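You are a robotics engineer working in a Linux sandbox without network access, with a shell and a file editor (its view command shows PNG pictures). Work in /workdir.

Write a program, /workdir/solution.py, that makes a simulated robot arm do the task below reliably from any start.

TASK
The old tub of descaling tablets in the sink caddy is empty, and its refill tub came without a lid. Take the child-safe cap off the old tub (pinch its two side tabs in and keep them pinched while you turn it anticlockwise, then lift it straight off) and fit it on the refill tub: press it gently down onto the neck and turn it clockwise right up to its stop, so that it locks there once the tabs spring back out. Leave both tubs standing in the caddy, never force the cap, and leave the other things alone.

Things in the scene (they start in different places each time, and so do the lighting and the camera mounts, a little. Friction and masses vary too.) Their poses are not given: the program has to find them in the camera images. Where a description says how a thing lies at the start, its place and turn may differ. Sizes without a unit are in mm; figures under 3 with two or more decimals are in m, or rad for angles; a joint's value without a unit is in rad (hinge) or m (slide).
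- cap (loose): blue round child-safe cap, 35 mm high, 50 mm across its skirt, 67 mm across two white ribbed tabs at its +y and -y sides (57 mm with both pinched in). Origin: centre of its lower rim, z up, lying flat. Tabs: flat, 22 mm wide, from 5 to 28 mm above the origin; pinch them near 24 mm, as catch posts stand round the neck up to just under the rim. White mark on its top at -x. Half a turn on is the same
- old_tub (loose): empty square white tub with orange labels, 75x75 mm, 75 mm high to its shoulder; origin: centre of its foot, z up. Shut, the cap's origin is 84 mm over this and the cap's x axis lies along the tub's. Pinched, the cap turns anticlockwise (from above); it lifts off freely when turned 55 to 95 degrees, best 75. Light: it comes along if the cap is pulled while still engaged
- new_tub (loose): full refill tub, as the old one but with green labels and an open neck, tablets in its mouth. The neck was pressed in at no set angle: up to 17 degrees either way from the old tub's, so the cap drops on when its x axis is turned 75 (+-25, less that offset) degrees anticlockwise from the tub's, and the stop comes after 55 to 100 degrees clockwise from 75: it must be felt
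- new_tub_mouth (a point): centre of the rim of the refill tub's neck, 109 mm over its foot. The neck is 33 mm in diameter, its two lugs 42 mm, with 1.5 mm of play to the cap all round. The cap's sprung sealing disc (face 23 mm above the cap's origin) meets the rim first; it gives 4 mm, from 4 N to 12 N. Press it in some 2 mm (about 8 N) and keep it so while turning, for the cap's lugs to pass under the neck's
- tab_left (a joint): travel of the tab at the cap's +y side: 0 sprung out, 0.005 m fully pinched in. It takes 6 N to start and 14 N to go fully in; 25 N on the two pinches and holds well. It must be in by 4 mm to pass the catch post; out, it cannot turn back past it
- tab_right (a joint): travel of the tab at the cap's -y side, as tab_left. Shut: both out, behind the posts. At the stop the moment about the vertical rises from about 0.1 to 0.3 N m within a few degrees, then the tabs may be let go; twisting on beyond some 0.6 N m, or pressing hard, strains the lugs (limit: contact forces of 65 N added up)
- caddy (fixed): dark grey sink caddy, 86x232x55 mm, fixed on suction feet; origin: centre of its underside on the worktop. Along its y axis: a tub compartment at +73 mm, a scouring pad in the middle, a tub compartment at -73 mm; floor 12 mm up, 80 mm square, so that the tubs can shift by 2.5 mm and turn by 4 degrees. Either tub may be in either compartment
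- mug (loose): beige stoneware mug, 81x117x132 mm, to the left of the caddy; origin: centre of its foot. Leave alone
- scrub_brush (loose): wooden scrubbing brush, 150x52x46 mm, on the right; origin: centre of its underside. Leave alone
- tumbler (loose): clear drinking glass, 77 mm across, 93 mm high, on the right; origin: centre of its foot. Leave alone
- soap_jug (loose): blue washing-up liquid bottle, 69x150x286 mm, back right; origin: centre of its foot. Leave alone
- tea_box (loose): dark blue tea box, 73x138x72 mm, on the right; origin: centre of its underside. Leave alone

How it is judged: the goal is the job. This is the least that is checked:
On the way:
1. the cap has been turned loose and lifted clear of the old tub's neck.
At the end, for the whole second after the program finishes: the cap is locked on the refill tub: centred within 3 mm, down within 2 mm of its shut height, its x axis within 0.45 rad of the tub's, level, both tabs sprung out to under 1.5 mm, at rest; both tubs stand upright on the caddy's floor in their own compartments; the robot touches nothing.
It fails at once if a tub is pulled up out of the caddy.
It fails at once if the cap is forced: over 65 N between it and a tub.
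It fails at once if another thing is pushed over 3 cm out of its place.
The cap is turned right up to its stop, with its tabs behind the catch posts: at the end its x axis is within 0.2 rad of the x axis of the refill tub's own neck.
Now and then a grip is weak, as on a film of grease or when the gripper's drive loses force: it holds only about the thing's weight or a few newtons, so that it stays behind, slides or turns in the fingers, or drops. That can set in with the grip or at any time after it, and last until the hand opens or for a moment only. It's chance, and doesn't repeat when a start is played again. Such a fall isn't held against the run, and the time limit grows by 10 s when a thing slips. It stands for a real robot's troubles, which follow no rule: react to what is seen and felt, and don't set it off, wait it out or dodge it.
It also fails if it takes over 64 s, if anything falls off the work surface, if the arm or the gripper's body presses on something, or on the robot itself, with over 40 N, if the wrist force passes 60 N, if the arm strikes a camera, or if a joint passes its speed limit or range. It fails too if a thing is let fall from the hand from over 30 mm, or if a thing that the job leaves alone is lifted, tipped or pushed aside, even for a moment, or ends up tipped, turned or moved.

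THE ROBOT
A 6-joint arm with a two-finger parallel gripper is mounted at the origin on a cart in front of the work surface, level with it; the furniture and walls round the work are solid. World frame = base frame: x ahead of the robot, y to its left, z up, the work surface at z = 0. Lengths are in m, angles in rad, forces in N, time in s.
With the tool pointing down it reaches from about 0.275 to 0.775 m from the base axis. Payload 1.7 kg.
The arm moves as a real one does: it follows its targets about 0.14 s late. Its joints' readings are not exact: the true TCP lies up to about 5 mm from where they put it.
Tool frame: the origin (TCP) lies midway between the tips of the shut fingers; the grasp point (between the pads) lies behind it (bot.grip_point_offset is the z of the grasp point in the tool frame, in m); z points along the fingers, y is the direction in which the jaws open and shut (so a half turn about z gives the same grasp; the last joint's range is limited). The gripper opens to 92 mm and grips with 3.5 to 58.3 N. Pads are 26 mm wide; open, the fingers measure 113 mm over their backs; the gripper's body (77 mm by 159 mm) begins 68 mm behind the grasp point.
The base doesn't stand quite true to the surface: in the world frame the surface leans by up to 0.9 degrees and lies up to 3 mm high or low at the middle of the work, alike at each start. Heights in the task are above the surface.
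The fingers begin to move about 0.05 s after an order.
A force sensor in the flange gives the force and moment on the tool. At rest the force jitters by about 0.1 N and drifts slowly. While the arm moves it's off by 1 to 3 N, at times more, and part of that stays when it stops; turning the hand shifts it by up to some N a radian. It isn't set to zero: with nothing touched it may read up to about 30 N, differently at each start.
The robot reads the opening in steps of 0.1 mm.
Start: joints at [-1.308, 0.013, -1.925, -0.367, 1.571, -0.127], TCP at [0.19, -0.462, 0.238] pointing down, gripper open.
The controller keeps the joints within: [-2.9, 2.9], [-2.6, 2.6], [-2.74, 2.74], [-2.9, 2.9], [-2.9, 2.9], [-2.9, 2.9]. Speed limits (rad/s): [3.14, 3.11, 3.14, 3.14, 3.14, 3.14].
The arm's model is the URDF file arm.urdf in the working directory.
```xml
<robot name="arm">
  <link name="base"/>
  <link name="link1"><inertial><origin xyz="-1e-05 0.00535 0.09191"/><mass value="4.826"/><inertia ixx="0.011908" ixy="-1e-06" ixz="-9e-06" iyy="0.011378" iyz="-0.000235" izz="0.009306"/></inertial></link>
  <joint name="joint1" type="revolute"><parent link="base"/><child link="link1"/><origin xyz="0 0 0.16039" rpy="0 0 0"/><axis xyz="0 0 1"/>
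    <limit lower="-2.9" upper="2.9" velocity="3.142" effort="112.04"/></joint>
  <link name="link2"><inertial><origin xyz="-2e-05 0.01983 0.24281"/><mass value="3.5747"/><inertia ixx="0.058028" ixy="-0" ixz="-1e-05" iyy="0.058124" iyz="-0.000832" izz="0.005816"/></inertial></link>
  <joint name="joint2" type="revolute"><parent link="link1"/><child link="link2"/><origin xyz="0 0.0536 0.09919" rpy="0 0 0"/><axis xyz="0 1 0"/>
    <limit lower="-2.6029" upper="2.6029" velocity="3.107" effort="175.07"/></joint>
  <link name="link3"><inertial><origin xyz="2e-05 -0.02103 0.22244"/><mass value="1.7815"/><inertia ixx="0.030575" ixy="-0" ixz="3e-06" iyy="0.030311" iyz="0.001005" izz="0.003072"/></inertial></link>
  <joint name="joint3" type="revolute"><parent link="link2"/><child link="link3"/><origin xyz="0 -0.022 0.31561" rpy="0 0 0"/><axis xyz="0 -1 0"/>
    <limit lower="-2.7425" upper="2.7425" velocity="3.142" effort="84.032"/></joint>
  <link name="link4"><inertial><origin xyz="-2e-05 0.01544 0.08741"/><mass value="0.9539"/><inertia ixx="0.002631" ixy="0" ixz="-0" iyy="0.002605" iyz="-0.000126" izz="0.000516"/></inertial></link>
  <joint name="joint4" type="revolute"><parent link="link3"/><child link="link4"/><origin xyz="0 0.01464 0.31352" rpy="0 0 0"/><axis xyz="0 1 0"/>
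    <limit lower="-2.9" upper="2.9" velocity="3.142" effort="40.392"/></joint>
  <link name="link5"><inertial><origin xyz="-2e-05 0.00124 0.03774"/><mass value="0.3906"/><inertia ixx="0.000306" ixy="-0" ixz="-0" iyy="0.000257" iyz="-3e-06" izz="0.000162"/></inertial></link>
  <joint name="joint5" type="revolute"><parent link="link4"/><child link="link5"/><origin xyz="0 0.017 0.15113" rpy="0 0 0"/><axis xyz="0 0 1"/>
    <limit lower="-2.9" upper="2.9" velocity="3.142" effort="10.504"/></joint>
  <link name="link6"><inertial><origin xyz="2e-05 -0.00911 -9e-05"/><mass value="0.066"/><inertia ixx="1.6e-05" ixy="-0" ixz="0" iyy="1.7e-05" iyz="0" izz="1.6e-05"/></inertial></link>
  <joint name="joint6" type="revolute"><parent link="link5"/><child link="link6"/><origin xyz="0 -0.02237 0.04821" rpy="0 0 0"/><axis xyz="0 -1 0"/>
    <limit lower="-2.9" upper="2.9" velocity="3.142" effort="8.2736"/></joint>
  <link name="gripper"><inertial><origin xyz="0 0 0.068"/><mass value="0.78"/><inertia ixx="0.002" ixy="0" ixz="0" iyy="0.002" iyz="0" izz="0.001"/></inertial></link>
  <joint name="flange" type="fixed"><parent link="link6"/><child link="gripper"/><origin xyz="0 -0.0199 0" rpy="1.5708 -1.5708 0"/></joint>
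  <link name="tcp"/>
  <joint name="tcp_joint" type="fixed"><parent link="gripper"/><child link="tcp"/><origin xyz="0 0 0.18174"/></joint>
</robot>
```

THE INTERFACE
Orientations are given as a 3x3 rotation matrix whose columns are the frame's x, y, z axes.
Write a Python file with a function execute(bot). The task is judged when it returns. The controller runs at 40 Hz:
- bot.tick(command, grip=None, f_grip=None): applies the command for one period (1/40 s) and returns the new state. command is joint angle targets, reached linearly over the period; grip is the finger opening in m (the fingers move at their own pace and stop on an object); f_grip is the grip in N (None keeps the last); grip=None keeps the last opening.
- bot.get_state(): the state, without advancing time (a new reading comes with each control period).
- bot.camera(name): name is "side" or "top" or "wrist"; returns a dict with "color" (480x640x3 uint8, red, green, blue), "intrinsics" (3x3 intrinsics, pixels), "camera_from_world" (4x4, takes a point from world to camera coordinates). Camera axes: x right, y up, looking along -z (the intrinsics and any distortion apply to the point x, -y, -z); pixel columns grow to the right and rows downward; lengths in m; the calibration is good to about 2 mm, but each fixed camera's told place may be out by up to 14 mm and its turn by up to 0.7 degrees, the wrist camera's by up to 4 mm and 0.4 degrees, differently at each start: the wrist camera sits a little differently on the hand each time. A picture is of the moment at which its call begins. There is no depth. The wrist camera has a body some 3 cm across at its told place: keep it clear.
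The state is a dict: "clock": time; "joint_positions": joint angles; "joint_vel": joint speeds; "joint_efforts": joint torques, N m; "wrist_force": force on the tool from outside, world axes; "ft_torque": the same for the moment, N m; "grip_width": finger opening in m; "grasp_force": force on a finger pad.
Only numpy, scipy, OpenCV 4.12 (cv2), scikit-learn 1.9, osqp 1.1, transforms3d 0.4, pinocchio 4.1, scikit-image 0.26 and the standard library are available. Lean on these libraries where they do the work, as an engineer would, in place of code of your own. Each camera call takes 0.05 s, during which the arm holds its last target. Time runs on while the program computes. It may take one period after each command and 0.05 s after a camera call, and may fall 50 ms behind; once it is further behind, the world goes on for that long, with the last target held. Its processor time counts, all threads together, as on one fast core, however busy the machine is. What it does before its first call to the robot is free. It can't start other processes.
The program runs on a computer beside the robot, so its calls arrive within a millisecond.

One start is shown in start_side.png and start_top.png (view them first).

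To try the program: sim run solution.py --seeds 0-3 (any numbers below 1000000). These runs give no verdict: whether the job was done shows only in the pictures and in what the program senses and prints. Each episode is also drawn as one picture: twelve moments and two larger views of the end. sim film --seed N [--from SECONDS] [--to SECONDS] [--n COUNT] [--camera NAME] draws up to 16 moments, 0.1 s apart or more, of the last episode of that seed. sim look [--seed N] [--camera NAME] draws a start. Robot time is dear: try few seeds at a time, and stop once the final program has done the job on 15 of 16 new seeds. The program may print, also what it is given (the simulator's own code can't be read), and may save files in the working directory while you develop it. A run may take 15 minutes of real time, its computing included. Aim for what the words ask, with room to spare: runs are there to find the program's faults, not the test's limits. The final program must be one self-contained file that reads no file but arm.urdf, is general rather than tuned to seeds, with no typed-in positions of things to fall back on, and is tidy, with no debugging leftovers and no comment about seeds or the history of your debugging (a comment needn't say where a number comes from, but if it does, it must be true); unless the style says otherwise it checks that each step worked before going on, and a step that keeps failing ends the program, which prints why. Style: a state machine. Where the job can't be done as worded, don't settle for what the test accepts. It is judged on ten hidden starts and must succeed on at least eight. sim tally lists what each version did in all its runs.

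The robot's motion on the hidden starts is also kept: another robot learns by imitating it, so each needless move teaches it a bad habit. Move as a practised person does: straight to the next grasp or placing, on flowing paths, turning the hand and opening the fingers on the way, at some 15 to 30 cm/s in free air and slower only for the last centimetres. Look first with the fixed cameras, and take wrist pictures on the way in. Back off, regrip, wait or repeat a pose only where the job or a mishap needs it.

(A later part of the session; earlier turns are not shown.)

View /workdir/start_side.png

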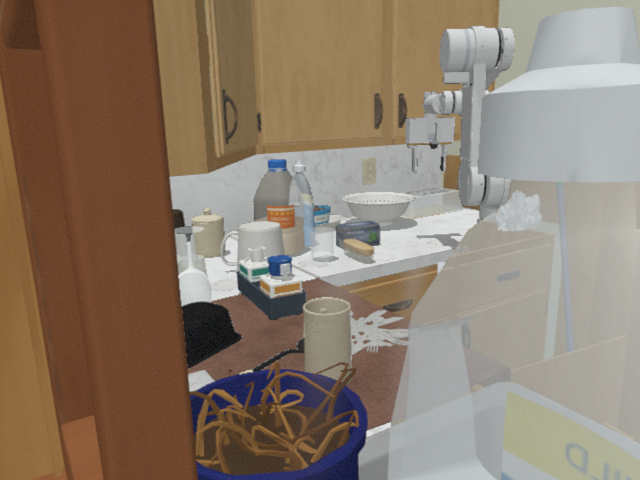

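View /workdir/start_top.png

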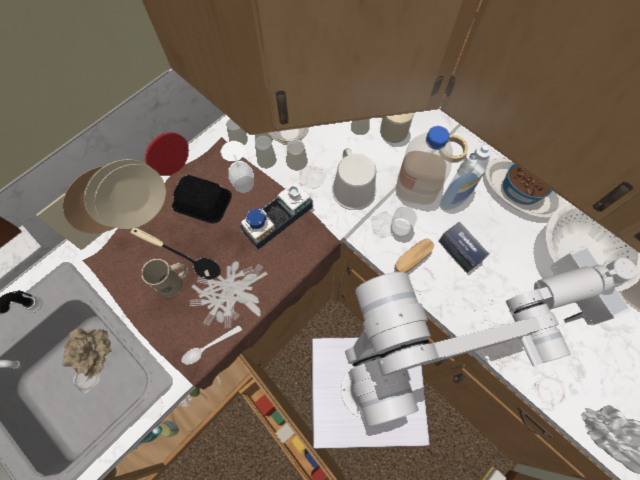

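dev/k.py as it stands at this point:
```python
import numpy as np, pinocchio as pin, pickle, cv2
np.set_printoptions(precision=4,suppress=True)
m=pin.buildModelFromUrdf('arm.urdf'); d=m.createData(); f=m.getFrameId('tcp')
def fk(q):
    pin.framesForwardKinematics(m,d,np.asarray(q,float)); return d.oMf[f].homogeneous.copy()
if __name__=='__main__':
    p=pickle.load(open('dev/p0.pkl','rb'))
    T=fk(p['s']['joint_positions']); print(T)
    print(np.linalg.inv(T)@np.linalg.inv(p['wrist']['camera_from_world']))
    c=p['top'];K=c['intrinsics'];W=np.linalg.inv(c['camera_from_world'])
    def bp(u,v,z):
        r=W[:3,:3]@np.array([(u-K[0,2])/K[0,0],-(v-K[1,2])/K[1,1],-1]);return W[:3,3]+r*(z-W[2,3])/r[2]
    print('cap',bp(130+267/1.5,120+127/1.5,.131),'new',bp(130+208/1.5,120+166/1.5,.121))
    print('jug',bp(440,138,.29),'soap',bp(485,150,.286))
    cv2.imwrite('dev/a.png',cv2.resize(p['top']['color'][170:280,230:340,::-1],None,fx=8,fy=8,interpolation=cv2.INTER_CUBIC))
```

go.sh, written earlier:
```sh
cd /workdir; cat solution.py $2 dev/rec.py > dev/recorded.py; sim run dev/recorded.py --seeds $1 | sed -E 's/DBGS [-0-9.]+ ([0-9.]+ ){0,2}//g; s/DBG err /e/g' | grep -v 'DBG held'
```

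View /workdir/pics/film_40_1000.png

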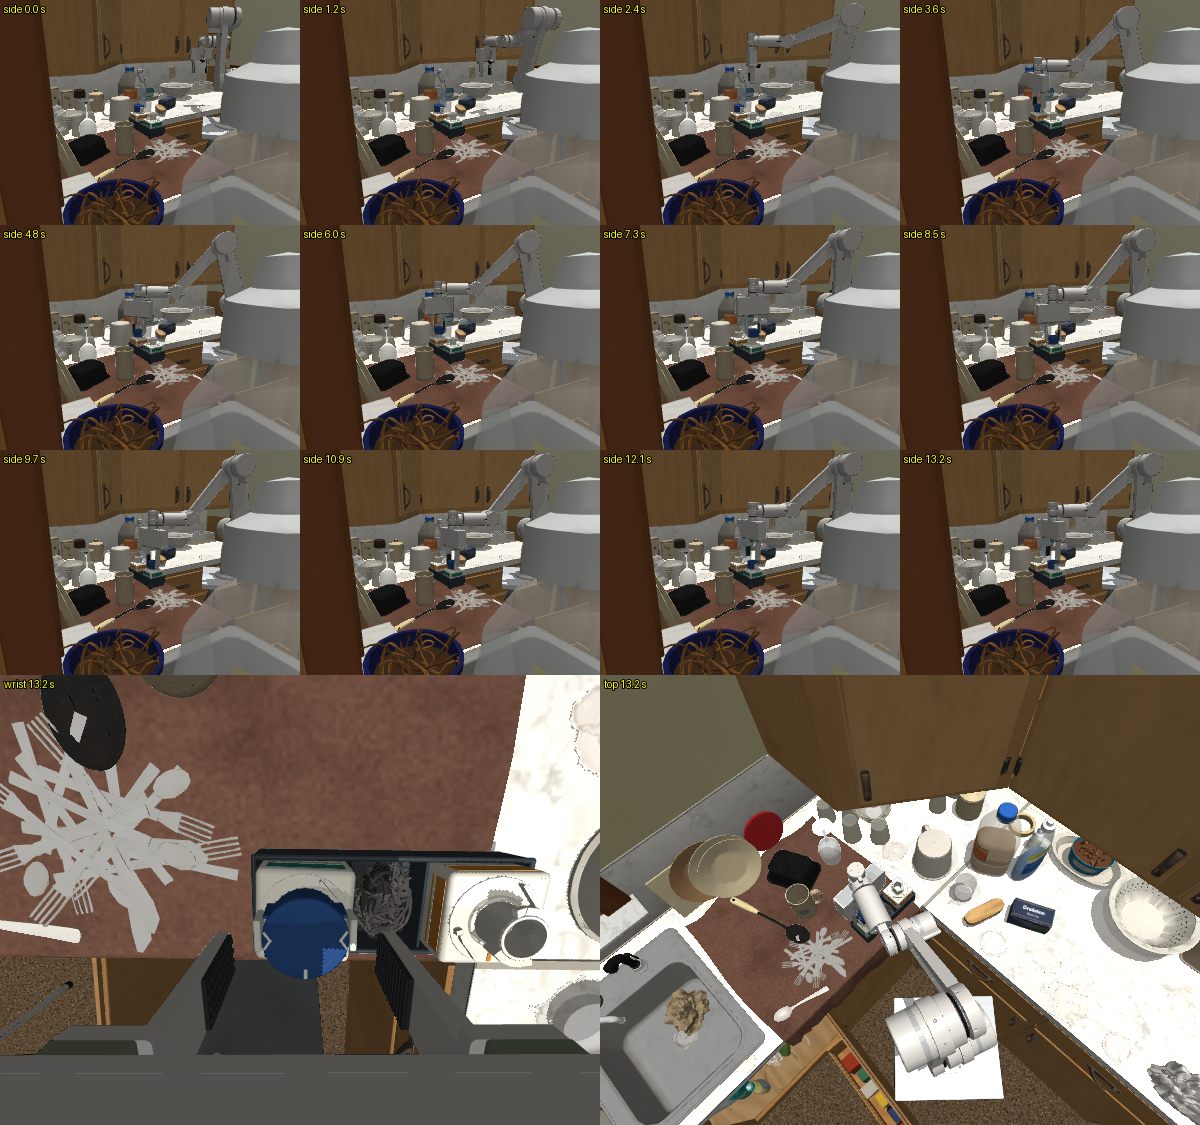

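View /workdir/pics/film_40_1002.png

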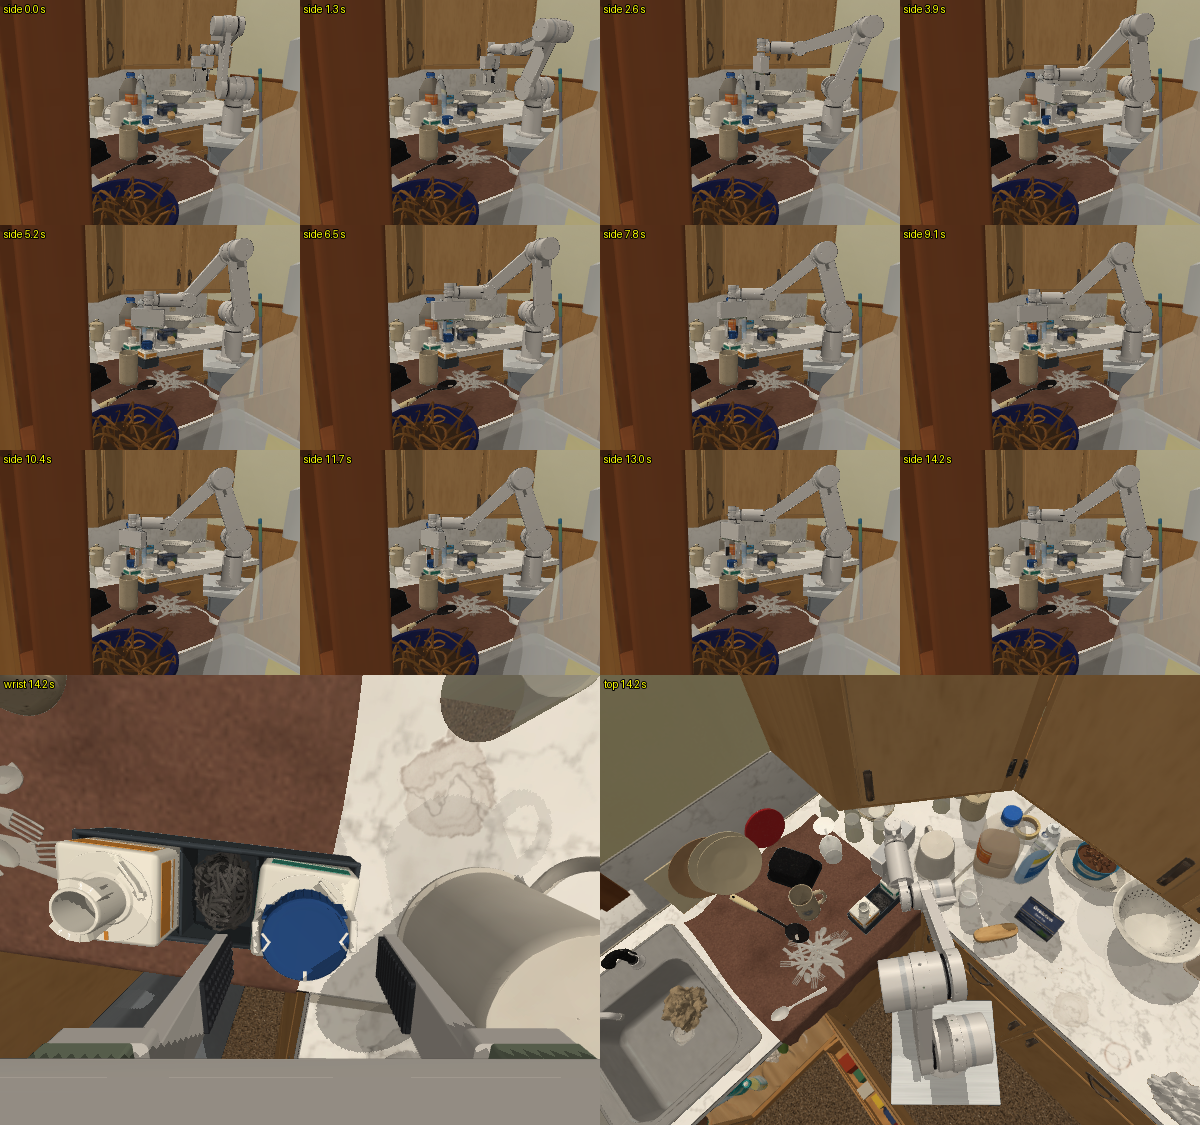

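```bash
cd /workdir && cat dev/go.sh; cat dev/f_weak.py; cat > dev/f_aim.py <<'E'

_carry = Job.carry
def _bad_carry(self):
    nxt = _carry(self)
    if not getattr(self, "_done", False):
        self._done = True
        self.scene.shift_mouth(np.array([0.004, -0.003]))
        self.arm.shift(self.hover_pose() - self.arm.goal, 0.35)
    return nxt
_bad_carry.__name__ = "carry"
Job.carry = _bad_carry
E
sh dev/go.sh 1001 dev/f_aim.py; sh dev/go.sh 66
```

```text
cd /workdir; cat solution.py $2 dev/rec.py > dev/recorded.py; sim run dev/recorded.py --seeds $1 | sed -E 's/DBGS [-0-9.]+ ([0-9.]+ ){0,2}//g; s/DBG err /e/g' | grep -v 'DBG held'

_S={}
_c=getattr(Job,WHERE)
def _w(self):
    _S.setdefault('t',self.arm.state['clock']);return _c(self)
_w.__name__=WHERE;setattr(Job,WHERE,_w)
def FAULT(r,q,g,f):
    if 't' in _S and r.b.get_state()['clock']>_S['t']+DELAY and not _S.get('over'):
        if g>.07 and _S.get('on'):_S['over']=1
        elif g<.05:f=3.5;_S['on']=1
    return q,g,f
seed 1001: ran (15.92 s)
  peaks (forces smoothed over 0.04 s; joint_speed as a share of its limit): {'wrist_N': 17.11, 'joint_speed': 0.41}
  printed:
     0.00 s  survey
     0.00 s  approach
     3.52 s  close_in
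     3.98 s  pinch
     4.38 s  unscrew
     5.78 s  lift
     6.42 s  carry
     7.08 s  seat
             the cap landed on the edge of the neck
     7.85 s  realign
     8.18 s  seat
             the cap landed on the edge of the neck
     8.93 s  realign
     9.25 s  seat
    10.43 s  press
    10.82 s  screw
    13.35 s  release
    the cap is locked on the refill tub
    gaps []
    dev/r_b45b.pkl
    Mz range -0.05 0.33
    highest TCP under cabinet [0.0, 0.0]
seed 1001 drawn, picture: /workdir/pics/film_41_1001.png
1 run
seed 66: ran (14.52 s)
  peaks (forces smoothed over 0.04 s; joint_speed as a share of its limit): {'wrist_N': 9.11, 'joint_speed': 0.41}
  printed:
     0.00 s  survey
     0.00 s  approach
     3.90 s  close_in
     4.35 s  pinch
     4.75 s  unscrew
     6.15 s  lift
     6.83 s  carry
     7.62 s  seat
     8.93 s  press
     9.25 s  screw
    11.95 s  release
    the cap is locked on the refill tub
    gaps []
    dev/r_2ca7.pkl
    Mz range -0.05 0.28
    highest TCP under cabinet [0.1336, 0.1335]
seed 66 drawn, picture: /workdir/pics/film_42_66.png
1 run
```

```bash
cd /workdir && sim run solution.py --seeds 1004-1009 | grep -v -E " s  (survey|close_in|unscrew|lift|carry|press)$"
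```

```text
seed 1004: ran (13.77 s)
  peaks (forces smoothed over 0.04 s; joint_speed as a share of its limit): {'wrist_N': 9.56, 'joint_speed': 0.41}
  printed:
     0.00 s  approach
     3.88 s  pinch
     6.95 s  seat
     8.57 s  screw
    11.20 s  release
    the cap is locked on the refill tub
seed 1005: ran (15.02 s)
  peaks (forces smoothed over 0.04 s; joint_speed as a share of its limit): {'wrist_N': 30.33, 'joint_speed': 0.41}
  printed:
     0.00 s  approach
     3.83 s  pinch
     6.90 s  seat
             the cap landed on the edge of the neck
     7.75 s  realign
     8.07 s  seat
     9.70 s  screw
    12.47 s  release
    the cap is locked on the refill tub
seed 1006: ran (13.17 s)
  peaks (forces smoothed over 0.04 s; joint_speed as a share of its limit): {'wrist_N': 9.82, 'joint_speed': 0.41}
  printed:
     0.00 s  approach
     3.65 s  pinch
     6.75 s  seat
     8.40 s  screw
    10.60 s  release
    the cap is locked on the refill tub
seed 1007: ran (13.92 s)
  peaks (forces smoothed over 0.04 s; joint_speed as a share of its limit): {'wrist_N': 11.62, 'joint_speed': 0.41}
  printed:
     0.00 s  approach
     3.92 s  pinch
     7.05 s  seat
     8.65 s  screw
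    11.35 s  release
    the cap is locked on the refill tub
seed 1008: ran (14.2 s)
  peaks (forces smoothed over 0.04 s; joint_speed as a share of its limit): {'wrist_N': 12.86, 'joint_speed': 0.41}
  printed:
     0.00 s  approach
     4.20 s  pinch
     7.30 s  seat
     8.97 s  screw
    11.62 s  release
    the cap is locked on the refill tub
seed 1009: ran (13.95 s)
  peaks (forces smoothed over 0.04 s; joint_speed as a share of its limit): {'wrist_N': 12.51, 'joint_speed': 0.41}
  printed:
     0.00 s  approach
     4.03 s  pinch
     7.10 s  seat
     8.75 s  screw
    11.38 s  release
    the cap is locked on the refill tub
seed 1004 drawn, picture: /workdir/pics/film_48_1004.png
seed 1005 drawn, picture: /workdir/pics/film_48_1005.png
seed 1006 drawn, picture: /workdir/pics/film_48_1006.png
seed 1007 drawn, picture: /workdir/pics/film_48_1007.png
seed 1008 drawn, picture: /workdir/pics/film_48_1008.png
seed 1009 drawn, picture: /workdir/pics/film_48_1009.png
6 run
```

```bash
cd /workdir && cat dev/rec.py; cat dev/pl.py; cat > dev/f_log.py <<'E'

_seat = Job.seat
def _log_seat(self):
    s=self.scene
    print("LOG mouth",s.mouth.round(4),"cap",s.cap.round(4),"held",self.held.round(4),"n",len(s.cap_sightings),len(s.mouth_sightings),"neck",np.degrees(s.neck_yaws).round(1),"mount",s.values[:8].round(4), "err", s.fit().round(1))
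    return _seat(self)
_log_seat.__name__="seat";Job.seat=_log_seat
_screw = Job.screw
def _log_screw(self):
    print("LOG screw carried",self.carried().round(4))
    return _screw(self)
_log_screw.__name__="screw";Job.screw=_log_screw
_rel = Job.release
def _log_rel(self):
    print("LOG release carried",self.carried().round(4))
    return _rel(self)
_log_rel.__name__="release";Job.release=_log_rel
E
sh dev/go.sh 1005 dev/f_log.py
```

```text

import pickle as _pk, os as _os, time as _tm
class _Rec:
    def __init__(s,b): s.b=b;s.log=[];s.shots=[];s.grip_point_offset=b.grip_point_offset
    def get_state(s): return s.b.get_state()
    def tick(s,q,g=None,f=None):
        if 'FAULT' in globals(): q,g,f=FAULT(s,q,g,f)
        st=s.b.tick(q,g,f);s.log.append((np.array(q),g,st));return st
    def camera(s,n):
        st=s.b.get_state();c=s.b.camera(n);s.shots.append(dict(c,s=st,name=n));return c
_ex=execute
def execute(bot):
    np.set_printoptions(suppress=True,linewidth=200)
    r=_Rec(bot)
    try:_ex(r)
    finally:
        t=np.array([l[2]['clock'] for l in r.log]);d=np.diff(t);print('gaps',[(round(float(a),2),round(float(b),3)) for a,b in zip(t[1:],d) if b>.026 and abs(b-.075)>.001])
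        import zlib;n='dev/r_%04x.pkl'%(zlib.crc32(r.shots[0]['camera_from_world'].tobytes())%65536);print(n)
        _pk.dump(dict(log=r.log,shots=r.shots),open(n,'wb'))
        L=[l[2] for l in r.log]
        A=Arm.__new__(Arm);A.model=pin.buildModelFromUrdf('arm.urdf');A.data=A.model.createData();A.tcp=A.model.getFrameId('tcp')
        T=np.array([A.forward(np.array(s['joint_positions'])) for s in L]);P=T[:,:3,3];y=np.arctan2(T[:,1,0],T[:,0,0]);B=np.c_[y*0+1,np.cos(y),np.sin(y)];mz=np.array([s['ft_torque'][2] for s in L]);k=P[:,2]>.125
        e=mz-B@np.linalg.lstsq(B[k],mz[k],rcond=None)[0];print('Mz range %.2f %.2f'%(e.min(),e.max()))
        oh=np.array([overhang(p) for p in P]);print('highest TCP under cabinet',[round(float(P[oh>m,2].max(initial=0)),4) for m in (.001,.01)])
import sys,pickle;sys.path.insert(0,'dev')
from plot import *;from k import fk
D=pickle.load(open('dev/r_%s.pkl'%sys.argv[1],'rb'));t0=float(sys.argv[2]);t1=float(sys.argv[3]) if len(sys.argv)>3 else 99
L=[l for l in D['log'] if t0<=l[2]['clock']<=t1];t=np.array([l[2]['clock'] for l in L])
C=np.array([fk(l[0]) for l in L]);T=np.array([fk(l[2]['joint_positions']) for l in L])
F=np.array([l[2]['wrist_force']@h[:3,:3] for l,h in zip(L,T)]);M=np.array([l[2]['ft_torque']@h[:3,:3] for l,h in zip(L,T)]);F-=F[:6].mean(0);M-=M[:6].mean(0)
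yw=lambda A:np.degrees(np.arctan2(A[:,1,0],A[:,0,0]))
plot(t,[('z cmd/act',np.c_[C[:,2,3],T[:,2,3]]*1e3),('err xyz mm',np.clip((T-C)[:,:3,3]*1e3,-3,3)),('yaw',np.c_[yw(C),yw(T)]),('F tool',F),('Mxy',M[:,:2]),('Mz',M[:,2]),('width',[l[2]['grip_width']*1e3 for l in L]),('grasp',[l[2]['grasp_force'] for l in L]),('speed',np.linalg.norm(np.gradient(T[:,:3,3],t,axis=0),axis=1))],'dev/a.png',H=160)
I=[cv2.putText(s['color'][...,::-1].copy(),'%.2f'%s['s']['clock'],(5,25),0,.8,(0,255,255),2) for s in D['shots'] if t0<=s['s']['clock']<=t1][:12];I+=[I[0]*0]*(-len(I)%3)
cv2.imwrite('dev/b.png',np.vstack([np.hstack(I[i:i+3]) for i in range(0,len(I),3)]))
seed 1005: ran (15.0 s)
  peaks (forces smoothed over 0.04 s; joint_speed as a share of its limit): {'wrist_N': 30.63, 'joint_speed': 0.41}
  printed:
     0.00 s  survey
     0.00 s  approach
     3.38 s  close_in
     3.83 s  pinch
     4.22 s  unscrew
     5.60 s  lift
     6.25 s  carry
     6.90 s  seat
    LOG mouth [0.4761 0.1758 0.1214] cap [0.3632 0.2696 0.1316 0.8808] held [ 0.0013  0.0007  0.0213 -0.0045] n 6 3 neck [40.2 40.5] mount [-0.002  -0.001   0.001   0.0016  0.0029  0.0033 -0.0039  0.009 ] err [2.  1.  0.4 0.6 0.2 0.5 0.4 0.1 0.1]
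             the cap landed on the edge of the neck
     7.75 s  realign
     8.07 s  seat
    LOG mouth [0.4761 0.1758 0.1214] cap [0.3632 0.2696 0.1316 0.8808] held [-0.0012 -0.0008  0.0226  0.0317] n 6 3 neck [40.2 40.5] mount [-0.002  -0.001   0.001   0.0016  0.0029  0.0033 -0.0039  0.009 ] err [2.  1.  0.4 0.6 0.2 0.5 0.4 0.1 0.1]
     9.30 s  press
     9.70 s  screw
    LOG screw carried [0.477  0.176  0.1323 2.013 ]
    12.45 s  release
    LOG release carried [0.4759 0.175  0.1311 0.6195]
    the cap is locked on the refill tub
    gaps []
    dev/r_0856.pkl
    Mz range -0.06 0.32
    highest TCP under cabinet [0.0, 0.0]
seed 1005 drawn, picture: /workdir/pics/film_49_1005.png
1 run
```

```bash
cd /workdir && python dev/pl.py 0856 3.8 10
```

View /workdir/dev/a.png

View /workdir/dev/b.png

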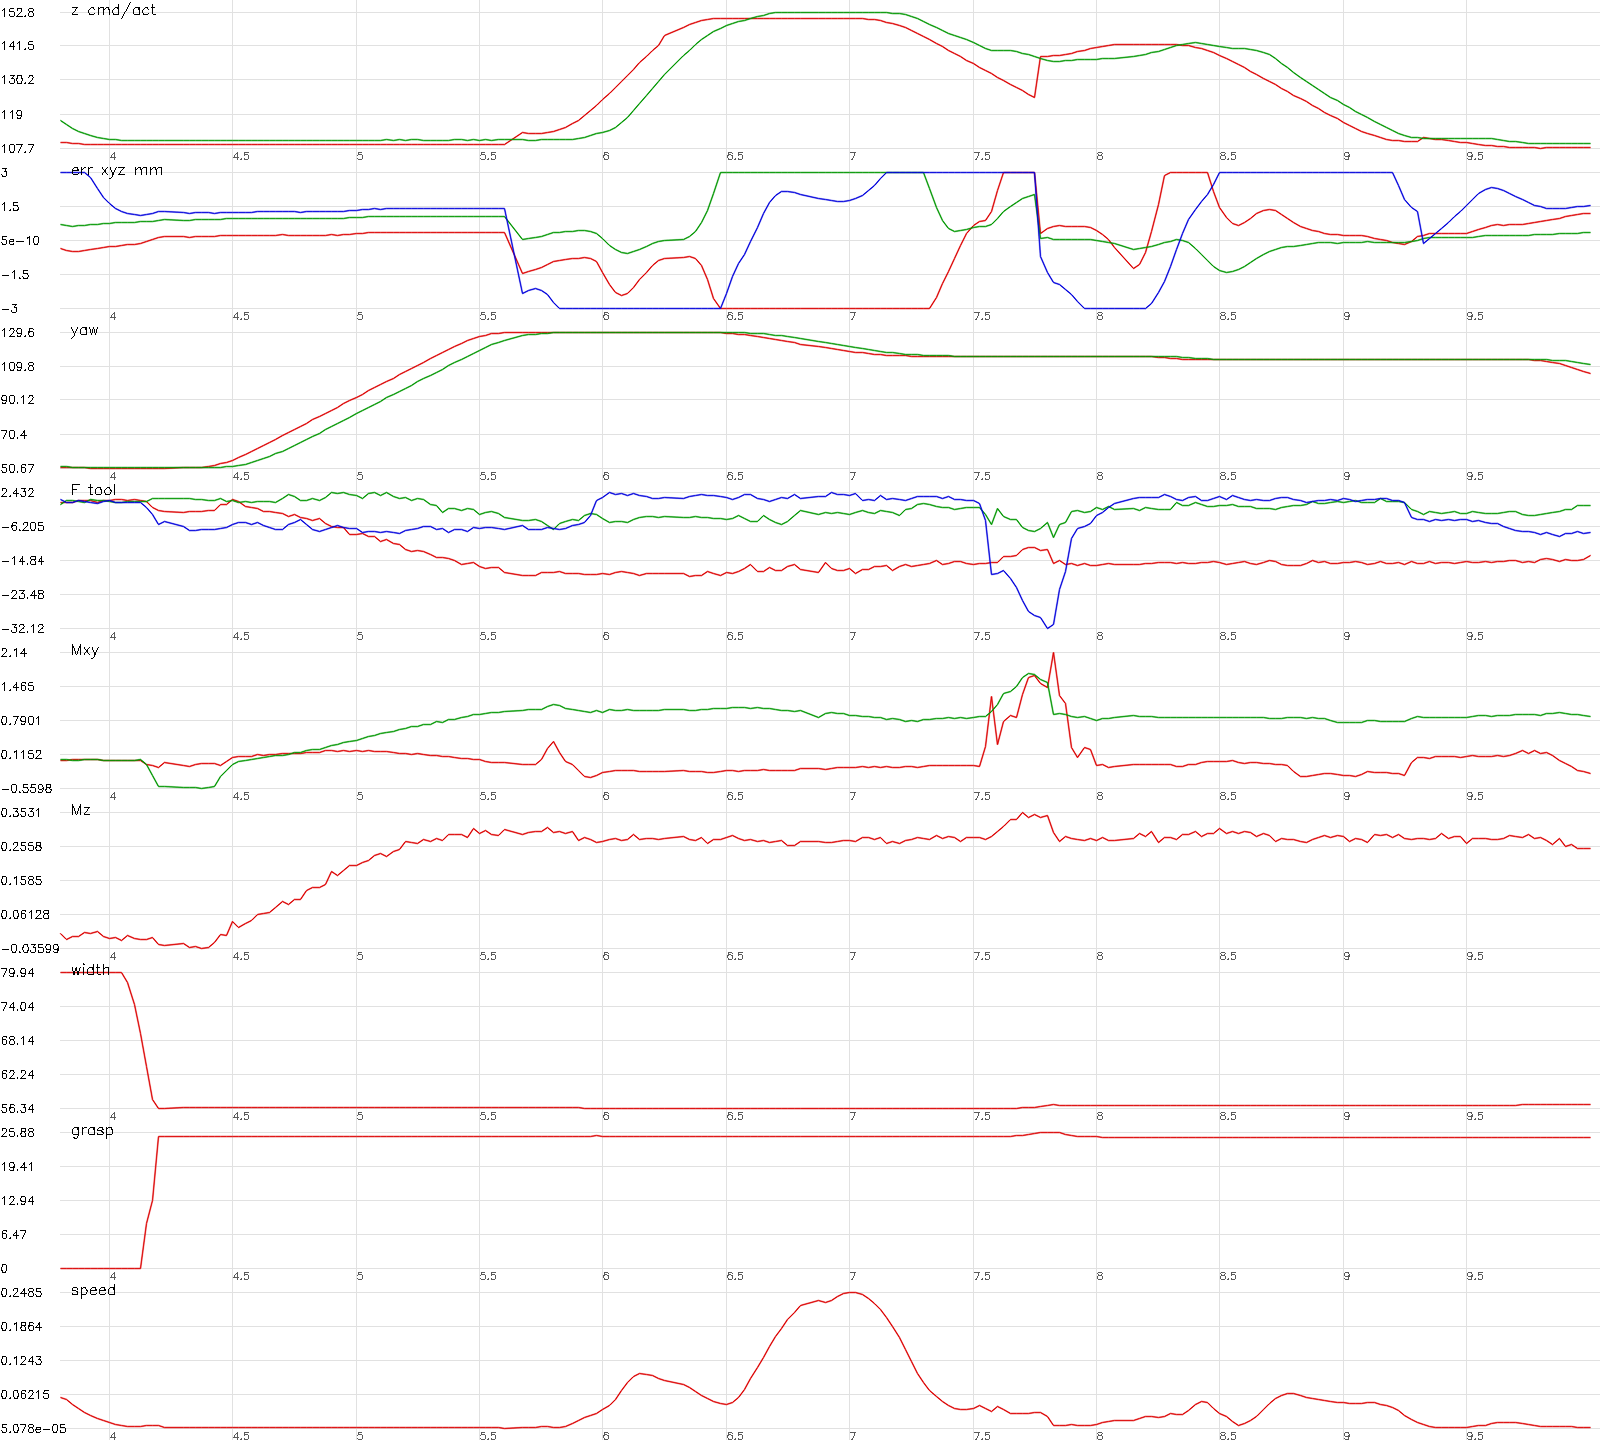

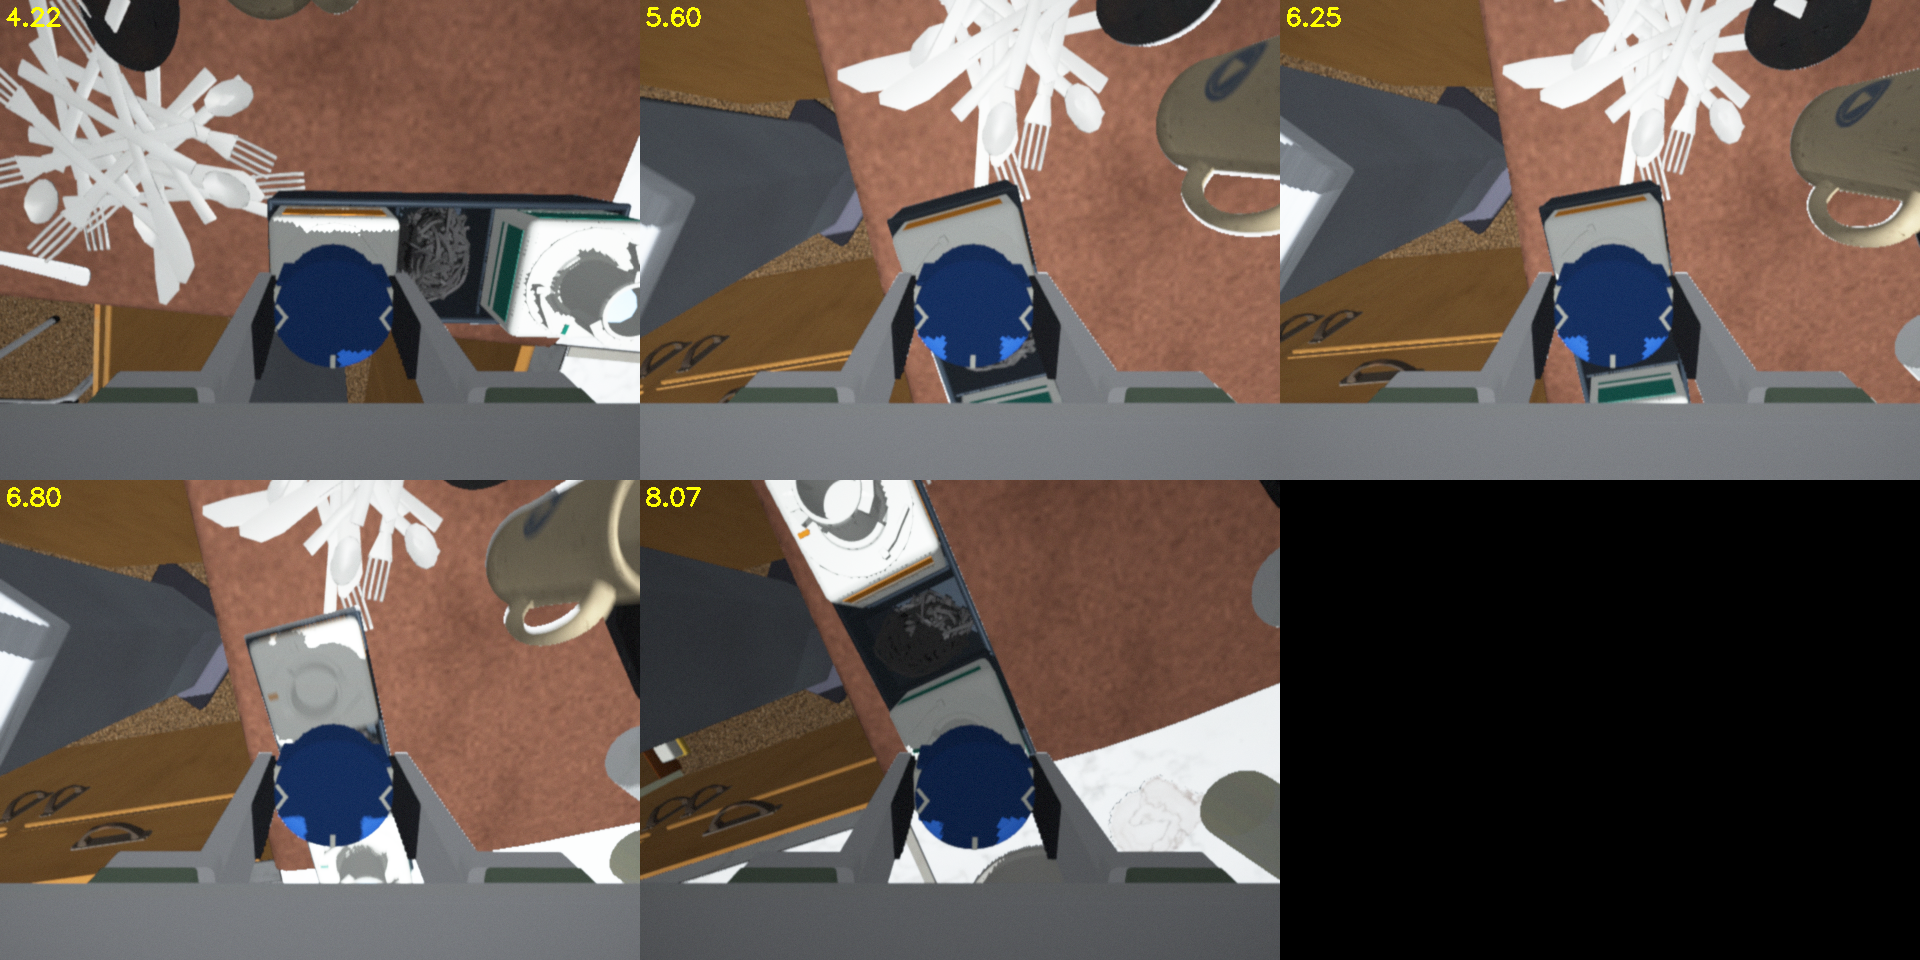

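```bash
cd /workdir && cat > dev/ct.py <<'E'
import sys,pickle;sys.path.insert(0,'dev')
import numpy as np
from k import fk
np.set_printoptions(suppress=True,linewidth=200,precision=1)
D=pickle.load(open('dev/r_%s.pkl'%sys.argv[1],'rb'));t0=float(sys.argv[2]);t1=float(sys.argv[3]);st=int(sys.argv[4]) if len(sys.argv)>4 else 1
L=[l for l in D['log'] if t0<=l[2]['clock']<=t1]
F0=np.array(L[0][2]['wrist_force']);M0=np.array(L[0][2]['ft_torque'])
for l in L[::st]:
    s=l[2];T=fk(s['joint_positions']);C=fk(l[0])
    print('%.3f'%s['clock'],'act',T[:3,3]*1e3,'yaw %.1f'%np.degrees(np.arctan2(T[1,0],T[0,0])),'tilt',np.degrees(T[:2,2]),'cmd',C[:3,3]*1e3,'F',s['wrist_force']-F0,'M',np.array2string(s['ft_torque']-M0,precision=2),'w %.1f'%(s['grip_width']*1e3))
E
python dev/ct.py 0856 7.3 8.05; python dev/ct.py 0856 8.3 9.8 3; echo; python dev/ct.py b45b 7.5 8.0;  python dev/ct.py b45b 8.6 10.9 4
```

```text
7.300 act [473.1 178.4 149.7] yaw 116.1 tilt [0.1 0. ] cmd [477.3 175.  144.7] F [0. 0. 0.] M [0. 0. 0.] w 56.3
7.325 act [474.  177.2 148.6] yaw 115.9 tilt [-0. -0.] cmd [477.3 174.9 143.6] F [-0.5  0.2  0.1] M [-0.01  0.03  0.  ] w 56.3
7.350 act [474.8 176.4 147.6] yaw 115.8 tilt [-0.1 -0. ] cmd [477.3 174.9 142.4] F [-1.3  0.5 -0.1] M [ 0.02  0.03 -0.01] w 56.3
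7.375 act [475.4 175.8 146.5] yaw 115.7 tilt [-0.1 -0. ] cmd [477.3 174.9 141.3] F [-1.  -0.4  0.4] M [0.01 0.04 0.  ] w 56.3
7.400 act [475.9 175.5 145.6] yaw 115.7 tilt [-0.1 -0. ] cmd [477.3 174.9 140.2] F [-1.2 -0.3  0.1] M [ 0.03  0.05 -0.01] w 56.3
7.425 act [476.5 175.3 144.9] yaw 115.6 tilt [-0. -0.] cmd [477.3 174.9 139. ] F [-1.9  0.   0.6] M [ 0.02  0.04 -0.  ] w 56.3
7.450 act [477.  175.3 144.2] yaw 115.6 tilt [ 0. -0.] cmd [477.3 174.9 137.9] F [-1.5  0.2  0.7] M [0.03 0.03 0.01] w 56.3
7.475 act [477.6 175.4 143.6] yaw 115.6 tilt [0.1 0. ] cmd [477.3 174.9 136.8] F [-1.2 -0.4  1. ] M [ 0.03  0.04 -0.  ] w 56.3
7.500 act [477.9 175.5 142.8] yaw 115.6 tilt [0.1 0. ] cmd [477.3 174.9 135.7] F [-0.9 -0.4  1.1] M [ 0.04  0.04 -0.  ] w 56.3
7.525 act [478.1 175.5 141.8] yaw 115.6 tilt [0.2 0. ] cmd [477.3 174.9 134.5] F [-1.1 -0.2  1.9] M [ 0.06  0.04 -0.  ] w 56.3
7.550 act [478.1 175.5 140.8] yaw 115.6 tilt [0.2 0. ] cmd [477.3 174.9 133.4] F [-2.8 -1.   6. ] M [-0.11  0.38  0.  ] w 56.3
7.575 act [478.5 175.6 140.1] yaw 115.6 tilt [0.3 0.1] cmd [477.3 174.9 132.3] F [-5.2 -2.  19.8] M [-0.45  1.32 -0.01] w 56.3
7.600 act [479.4 175.9 140.1] yaw 115.6 tilt [0.5 0.1] cmd [477.3 174.9 131.1] F [-1.7 -0.2 19.7] M [ 0.09  0.53 -0.01] w 56.3
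7.625 act [480.4 176.2 140.2] yaw 115.6 tilt [0.7 0.2] cmd [477.3 174.9 130. ] F [-4.2  0.2 19. ] M [ 0.09  1.03 -0.03] w 56.3
7.650 act [481.  176.4 139.9] yaw 115.6 tilt [0.8 0.2] cmd [477.3 174.9 128.9] F [-4.9  0.1 21. ] M [ 0.08  1.17 -0.04] w 56.3
7.675 act [481.5 176.6 139.6] yaw 115.6 tilt [0.9 0.3] cmd [477.3 174.9 127.7] F [-5.1  0.2 23.4] M [ 0.19  1.17 -0.04] w 56.3
7.700 act [482.  176.8 139.2] yaw 115.6 tilt [1.  0.3] cmd [477.3 174.9 126.6] F [-7.6  0.6 26.5] M [ 0.15  1.65 -0.06] w 56.5
7.725 act [482.4 176.9 138.7] yaw 115.6 tilt [1.1 0.3] cmd [477.3 174.9 125.5] F [-8.7  0.8 29.4] M [ 0.07  2.   -0.04] w 56.5
7.750 act [482.8 176.9 138.1] yaw 115.6 tilt [1.1 0.3] cmd [477.3 174.9 124.4] F [-8.8  0.6 30.5] M [ 0.05  2.02 -0.05] w 56.5
7.775 act [483.1 177.  137.4] yaw 115.6 tilt [1.2 0.4] cmd [482.8 176.9 138.1] F [-7.9  0.2 30.9] M [ 0.02  1.84 -0.04] w 56.6
7.800 act [483.3 177.1 136.7] yaw 115.6 tilt [1.2 0.4] cmd [482.8 176.9 138.2] F [-6.8  1.1 33.6] M [ 0.01  1.74 -0.05] w 56.8
7.825 act [483.4 177.  136.4] yaw 115.6 tilt [1.2 0.3] cmd [482.8 176.9 138.3] F [-8.6 -3.7 32.7] M [-0.86  2.11 -0.01] w 56.9
7.850 act [483.4 177.  136.5] yaw 115.6 tilt [1.  0.3] cmd [482.8 176.9 138.5] F [-5.7 -1.6 23.9] M [-0.47  1.34  0.01] w 56.8
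7.875 act [483.4 177.  136.6] yaw 115.6 tilt [0.8 0.2] cmd [482.8 176.9 138.8] F [-4.8 -2.1 19.1] M [-0.44  1.17 -0.  ] w 56.8
7.900 act [483.4 177.  136.8] yaw 115.6 tilt [0.5 0.2] cmd [482.8 176.9 139.2] F [-2.2 -0.7 10.8] M [-0.08  0.38  0.  ] w 56.8
7.925 act [483.4 177.  136.9] yaw 115.6 tilt [0.4 0.1] cmd [482.8 176.9 139.6] F [-1.6 -1.2  8.3] M [-0.02  0.19  0.01] w 56.8
7.950 act [483.4 177.  137. ] yaw 115.6 tilt [0.2 0.1] cmd [482.8 176.9 140.1] F [-2.4 -0.8  7.7] M [-0.1   0.37  0.01] w 56.8
7.975 act [483.3 177.  137.1] yaw 115.6 tilt [0.2 0.1] cmd [482.8 176.9 140.6] F [-1.9 -1.3  6.8] M [-0.11  0.32  0.  ] w 56.8
8.000 act [483.2 176.9 137.2] yaw 115.6 tilt [0.1 0.1] cmd [482.8 176.9 141.1] F [-1.  -0.8  4.8] M [-0.02  0.02  0.01] w 56.8
8.025 act [483.  176.9 137.3] yaw 115.6 tilt [0.  0.1] cmd [482.8 176.9 141.4] F [-1.4 -0.7  4. ] M [ 0.01  0.05 -0.  ] w 56.8
8.050 act [482.8 176.8 137.4] yaw 115.6 tilt [-0.  0.] cmd [482.8 176.9 141.7] F [-1.  -0.2  2.9] M [0.05 0.   0.01] w 56.8
8.300 act [482.  176.6 140.9] yaw 115.4 tilt [-0.1  0. ] cmd [477.8 176.7 142. ] F [0. 0. 0.] M [0. 0. 0.] w 56.8
8.375 act [481.2 176.4 142.5] yaw 114.7 tilt [0.1 0.1] cmd [475.2 176.6 141.5] F [1.  0.  0.3] M [ 0.01  0.01 -0.01] w 56.8
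8.450 act [478.  175.6 142.1] yaw 114.0 tilt [-0.1  0. ] cmd [474.9 176.6 140. ] F [ 0.7 -0.2  1. ] M [-0.    0.06 -0.01] w 56.8
8.525 act [475.9 175.1 141.1] yaw 113.6 tilt [-0.1  0. ] cmd [474.8 176.6 137.5] F [ 1.1 -0.6  0.9] M [ 0.01  0.07 -0.01] w 56.8
8.600 act [475.6 175.4 140.6] yaw 113.5 tilt [0.1 0. ] cmd [474.8 176.6 134.2] F [ 0.6 -0.1  0.8] M [ 0.03  0.04 -0.01] w 56.8
8.675 act [476.2 175.9 139.5] yaw 113.5 tilt [0.3 0.1] cmd [474.8 176.6 130.9] F [ 0.2 -0.5  1.1] M [ 0.02  0.02 -0.01] w 56.8
8.750 act [476.  176.2 135.9] yaw 113.5 tilt [0.3 0.1] cmd [474.8 176.6 127.5] F [ 0.7 -0.7  0.3] M [0.02 0.01 0.01] w 56.8
8.825 act [475.5 176.3 131.2] yaw 113.5 tilt [0.2 0. ] cmd [474.9 176.6 124.1] F [ 1.1 -0.9  1.1] M [ 0.13 -0.21  0.01] w 56.8
8.900 act [475.2 176.4 127.1] yaw 113.5 tilt [0.1 0. ] cmd [474.9 176.6 120.7] F [1.2 0.1 1.1] M [ 0.1  -0.18  0.  ] w 56.8
8.975 act [475.1 176.4 123.4] yaw 113.5 tilt [0. 0.] cmd [474.9 176.6 117.4] F [ 1.8 -0.1  1. ] M [ 0.03 -0.21 -0.  ] w 56.8
9.050 act [475.1 176.5 119.9] yaw 113.5 tilt [0. 0.] cmd [474.9 176.6 114.2] F [2.  0.6 1.4] M [ 0.03 -0.25  0.  ] w 56.8
9.125 act [475.  176.5 116.5] yaw 113.5 tilt [ 0. -0.] cmd [474.9 176.6 111.7] F [ 1.8 -0.   0.8] M [ 0.03 -0.16 -0.01] w 56.8
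9.200 act [474.8 176.5 113.4] yaw 113.5 tilt [-0. -0.] cmd [475.  176.6 110.3] F [1.8 0.1 1. ] M [ 0.04 -0.19  0.  ] w 56.8
9.275 act [474.9 176.5 111.3] yaw 113.5 tilt [-0. -0.] cmd [475.  176.6 109.9] F [-0.1 -0.3  5.4] M [-0.01  0.04  0.01] w 56.8
9.350 act [475.4 176.7 110.9] yaw 113.5 tilt [0.1 0. ] cmd [475.1 176.6 110.8] F [-0.6 -0.6  6.3] M [-0.02  0.12  0.01] w 56.8
9.425 act [475.4 176.7 110.9] yaw 113.5 tilt [0.1 0. ] cmd [475.1 176.6 110.1] F [-0.8 -1.   5.9] M [-0.02  0.15  0.  ] w 56.8
9.500 act [475.4 176.7 110.9] yaw 113.5 tilt [0.1 0. ] cmd [475.1 176.6 109.3] F [-1.  -0.8  5.8] M [-0.03  0.15  0.02] w 56.8
9.575 act [475.7 176.7 110.8] yaw 113.5 tilt [0.1 0. ] cmd [475.1 176.6 108.6] F [-1.  -0.8  6.6] M [0.   0.16 0.  ] w 56.8
9.650 act [475.8 176.8 110.2] yaw 113.5 tilt [0.1 0. ] cmd [475.1 176.6 108. ] F [-1.  -0.6  7.7] M [0.01 0.17 0.01] w 56.8
9.725 act [475.8 176.8 109.5] yaw 113.5 tilt [0.2 0. ] cmd [475.1 176.6 107.7] F [-1.3 -1.   8.9] M [-0.03  0.27  0.  ] w 56.9
9.800 act [476.  176.8 109.1] yaw 113.5 tilt [0.2 0. ] cmd [475.1 176.6 107.7] F [-1.5 -0.4  9.8] M [-0.01  0.23  0.  ] w 56.9

7.500 act [422.9 316.1 147.4] yaw 148.0 tilt [0. 0.] cmd [419.9 317.4 142.2] F [0. 0. 0.] M [0. 0. 0.] w 56.3
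7.525 act [422.1 316.6 146.9] yaw 148.0 tilt [0.1 0. ] cmd [419.9 317.4 141.1] F [-0.7 -0.   0.1] M [-0.02  0.   -0.  ] w 56.3
7.550 act [421.6 316.9 146.6] yaw 148.1 tilt [0.1 0.1] cmd [419.9 317.4 140. ] F [-0.6  0.1 -0. ] M [-0.03  0.02 -0.  ] w 56.3
7.575 act [421.4 317.2 146.3] yaw 148.1 tilt [0.2 0.1] cmd [419.9 317.4 138.8] F [-0.7  0.4  0.6] M [-0.03  0.    0.01] w 56.3
7.600 act [421.3 317.4 145.8] yaw 148.1 tilt [0.2 0.1] cmd [419.9 317.4 137.7] F [-1.  -0.2  0.4] M [-0.03 -0.01 -0.01] w 56.3
7.625 act [421.2 317.5 145.1] yaw 148.1 tilt [0.3 0.2] cmd [419.9 317.4 136.6] F [-1.2 -0.   0.5] M [-0.03 -0.01  0.  ] w 56.3
7.650 act [421.2 317.6 144.2] yaw 148.1 tilt [0.3 0.2] cmd [419.9 317.4 135.4] F [-1.3 -0.1  1. ] M [-0.05 -0.01 -0.  ] w 56.3
7.675 act [421.2 317.6 142.9] yaw 148.1 tilt [0.3 0.2] cmd [419.9 317.4 134.3] F [-1.3 -0.1  0.3] M [-0.03 -0.02  0.  ] w 56.3
7.700 act [421.1 317.6 141.6] yaw 148.1 tilt [0.3 0.2] cmd [419.9 317.4 133.2] F [-1.2  0.1  0.3] M [-0.03 -0.01 -0.01] w 56.3
7.725 act [421.  317.5 140.1] yaw 148.1 tilt [0.2 0.1] cmd [419.9 317.4 132.1] F [-1.1  0.6  0.1] M [-0.04 -0.02 -0.  ] w 56.3
7.750 act [420.8 317.4 138.5] yaw 148.1 tilt [0.2 0.1] cmd [419.9 317.4 130.9] F [-0.4  0.1 -0. ] M [-0.04 -0.02  0.  ] w 56.3
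7.775 act [420.7 317.3 137. ] yaw 148.1 tilt [0.1 0.1] cmd [419.9 317.4 129.8] F [ 0.1 -0.4  0.1] M [-0.04 -0.01  0.01] w 56.3
7.800 act [420.6 317.3 135.5] yaw 148.1 tilt [0.1 0.1] cmd [419.9 317.4 128.7] F [-1.  -0.4 -0. ] M [-0.03 -0.02  0.  ] w 56.3
7.825 act [420.4 317.2 134. ] yaw 148.1 tilt [0.1 0. ] cmd [419.9 317.4 127.5] F [-0.8  0.2  0.4] M [-0.03 -0.01  0.01] w 56.3
7.850 act [420.6 317.3 133. ] yaw 148.1 tilt [0.1 0.1] cmd [419.9 317.4 126.4] F [-4.2 -2.3 14.5] M [-0.51  0.86  0.05] w 56.5
7.875 act [421.2 317.7 132.6] yaw 148.1 tilt [0.2 0.1] cmd [420.6 317.3 133.1] F [-4.7 -3.  18.2] M [-0.59  1.15  0.03] w 56.6
7.900 act [421.9 318.  132.5] yaw 148.1 tilt [0.4 0.2] cmd [420.6 317.3 133.1] F [-4.9 -3.7 17.7] M [-0.99  1.25 -0.  ] w 56.6
7.925 act [422.  318.1 132.3] yaw 148.1 tilt [0.4 0.2] cmd [420.6 317.3 133.2] F [-2.3 -2.  18. ] M [-0.48  0.58  0.01] w 56.6
7.950 act [422.1 318.1 132.5] yaw 148.1 tilt [0.4 0.2] cmd [420.6 317.3 133.4] F [-2.2 -1.3 16.4] M [-0.36  0.43  0.01] w 56.6
7.975 act [422.2 318.2 132.6] yaw 148.1 tilt [0.4 0.2] cmd [420.6 317.3 133.7] F [-2.1 -1.3 14. ] M [-0.38  0.51  0.  ] w 56.5
8.000 act [422.2 318.2 132.7] yaw 148.1 tilt [0.4 0.2] cmd [420.6 317.3 134.1] F [-1.  -0.8 13.6] M [-0.18  0.23 -0.01] w 56.5
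8.600 act [420.1 317.  137.7] yaw 148.0 tilt [0.1 0.1] cmd [418.8 316.6 136.1] F [0. 0. 0.] M [0. 0. 0.] w 56.3
8.700 act [419.4 316.6 137. ] yaw 148.0 tilt [0. 0.] cmd [418.8 316.6 133.4] F [-0.  -0.  -0.9] M [-0.01 -0.01 -0.  ] w 56.3
8.800 act [419.4 316.9 136.5] yaw 148.0 tilt [0.2 0.1] cmd [418.8 316.6 129.1] F [-0.5  0.5  0.4] M [-0.01  0.    0.  ] w 56.3
8.900 act [419.5 317.1 132.9] yaw 148.0 tilt [0.2 0.1] cmd [418.8 316.6 124.6] F [-1.   0.4  3.8] M [ 0.1   0.05 -0.02] w 56.5
9.000 act [420.9 318.1 131. ] yaw 148.0 tilt [0.5 0.3] cmd [419.8 317.3 132.3] F [-4.6 -2.8 18.1] M [-0.05  0.86 -0.  ] w 56.6
9.100 act [420.6 317.9 131.3] yaw 148.0 tilt [0.2 0.2] cmd [419.8 317.3 133.6] F [-2.1 -2.3 11.3] M [-0.21  0.43 -0.03] w 56.5
9.200 act [419.8 317.3 131.8] yaw 148.0 tilt [0. 0.] cmd [419.8 317.3 135.4] F [ 0.9 -0.8  5.8] M [-0.02 -0.18 -0.04] w 56.5
9.350 act [418.9 316.8 132.9] yaw 148.0 tilt [-0.2 -0.1] cmd [419.7 317.3 136.1] F [ 1.3  2.1 -0.4] M [ 0.27 -0.19 -0.03] w 56.3
9.450 act [418.8 316.8 133.9] yaw 148.0 tilt [-0.2 -0.1] cmd [418.5 317.1 136.1] F [ 0.6  2.  -1. ] M [ 0.27 -0.16 -0.02] w 56.3
9.550 act [418.9 317.1 135.4] yaw 148.0 tilt [-0. -0.] cmd [417.2 317.  136.1] F [-0.7  0.3 -0.2] M [-0.02  0.    0.  ] w 56.3
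9.650 act [418.5 317.5 136.8] yaw 148.1 tilt [0.1 0. ] cmd [417.2 317.  135.7] F [-0.5 -0.2  0.2] M [-0. -0.  0.] w 56.3
9.750 act [417.6 317.2 136.3] yaw 148.1 tilt [0. 0.] cmd [417.2 317.  133.8] F [0.6 2.1 0.5] M [ 0.36 -0.26 -0.01] w 56.3
9.850 act [417.6 317.3 136.2] yaw 148.1 tilt [0.1 0.1] cmd [417.2 317.  130. ] F [-0.   1.2 -0.6] M [ 0.29 -0.14 -0.01] w 56.3
9.950 act [417.9 317.5 133.9] yaw 148.1 tilt [0.3 0.1] cmd [417.2 317.  125.5] F [0.2 0.9 1.7] M [ 0.15 -0.11 -0.01] w 56.3
10.050 act [417.8 317.5 128.8] yaw 148.1 tilt [0.2 0.1] cmd [417.2 317.  121. ] F [-0.8  2.6  0.7] M [ 0.5   0.03 -0.  ] w 56.3
10.150 act [417.2 317.2 122.7] yaw 148.1 tilt [0. 0.] cmd [417.2 317.1 116.5] F [-0.5  2.3  1.1] M [ 0.51  0.01 -0.01] w 56.3
10.250 act [417.1 317.2 117.8] yaw 148.1 tilt [-0.  0.] cmd [417.2 317.1 112.5] F [-0.4  3.1  1.4] M [ 0.58  0.12 -0.01] w 56.3
10.350 act [416.9 317.3 113.5] yaw 148.1 tilt [-0.  0.] cmd [417.2 317.2 110.1] F [-0.8  2.4  1.4] M [ 0.54  0.11 -0.01] w 56.3
10.450 act [417.6 317.9 111.6] yaw 148.1 tilt [0.1 0.1] cmd [417.3 317.7 111.7] F [-1.1  4.3  6.1] M [0.82 0.16 0.01] w 56.5
10.550 act [417.6 318.1 111.2] yaw 148.1 tilt [0.1 0.1] cmd [417.3 317.8 110.9] F [-1.8  3.7  5.7] M [ 0.63  0.16 -0.01] w 56.5
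10.650 act [417.5 318.2 111.2] yaw 148.1 tilt [0.1 0.1] cmd [417.2 317.9 109.9] F [-1.2  3.2  5.3] M [ 0.53  0.12 -0.02] w 56.5
10.750 act [417.4 318.2 110.9] yaw 148.1 tilt [0.1 0.1] cmd [417.2 318.  108.9] F [-1.6  3.8  7.1] M [ 0.77  0.15 -0.01] w 56.5
10.850 act [417.5 318.4 110.3] yaw 148.1 tilt [0.1 0.1] cmd [417.2 318.1 108.5] F [-2.9  3.2  8. ] M [ 0.52  0.34 -0.03] w 56.5
```

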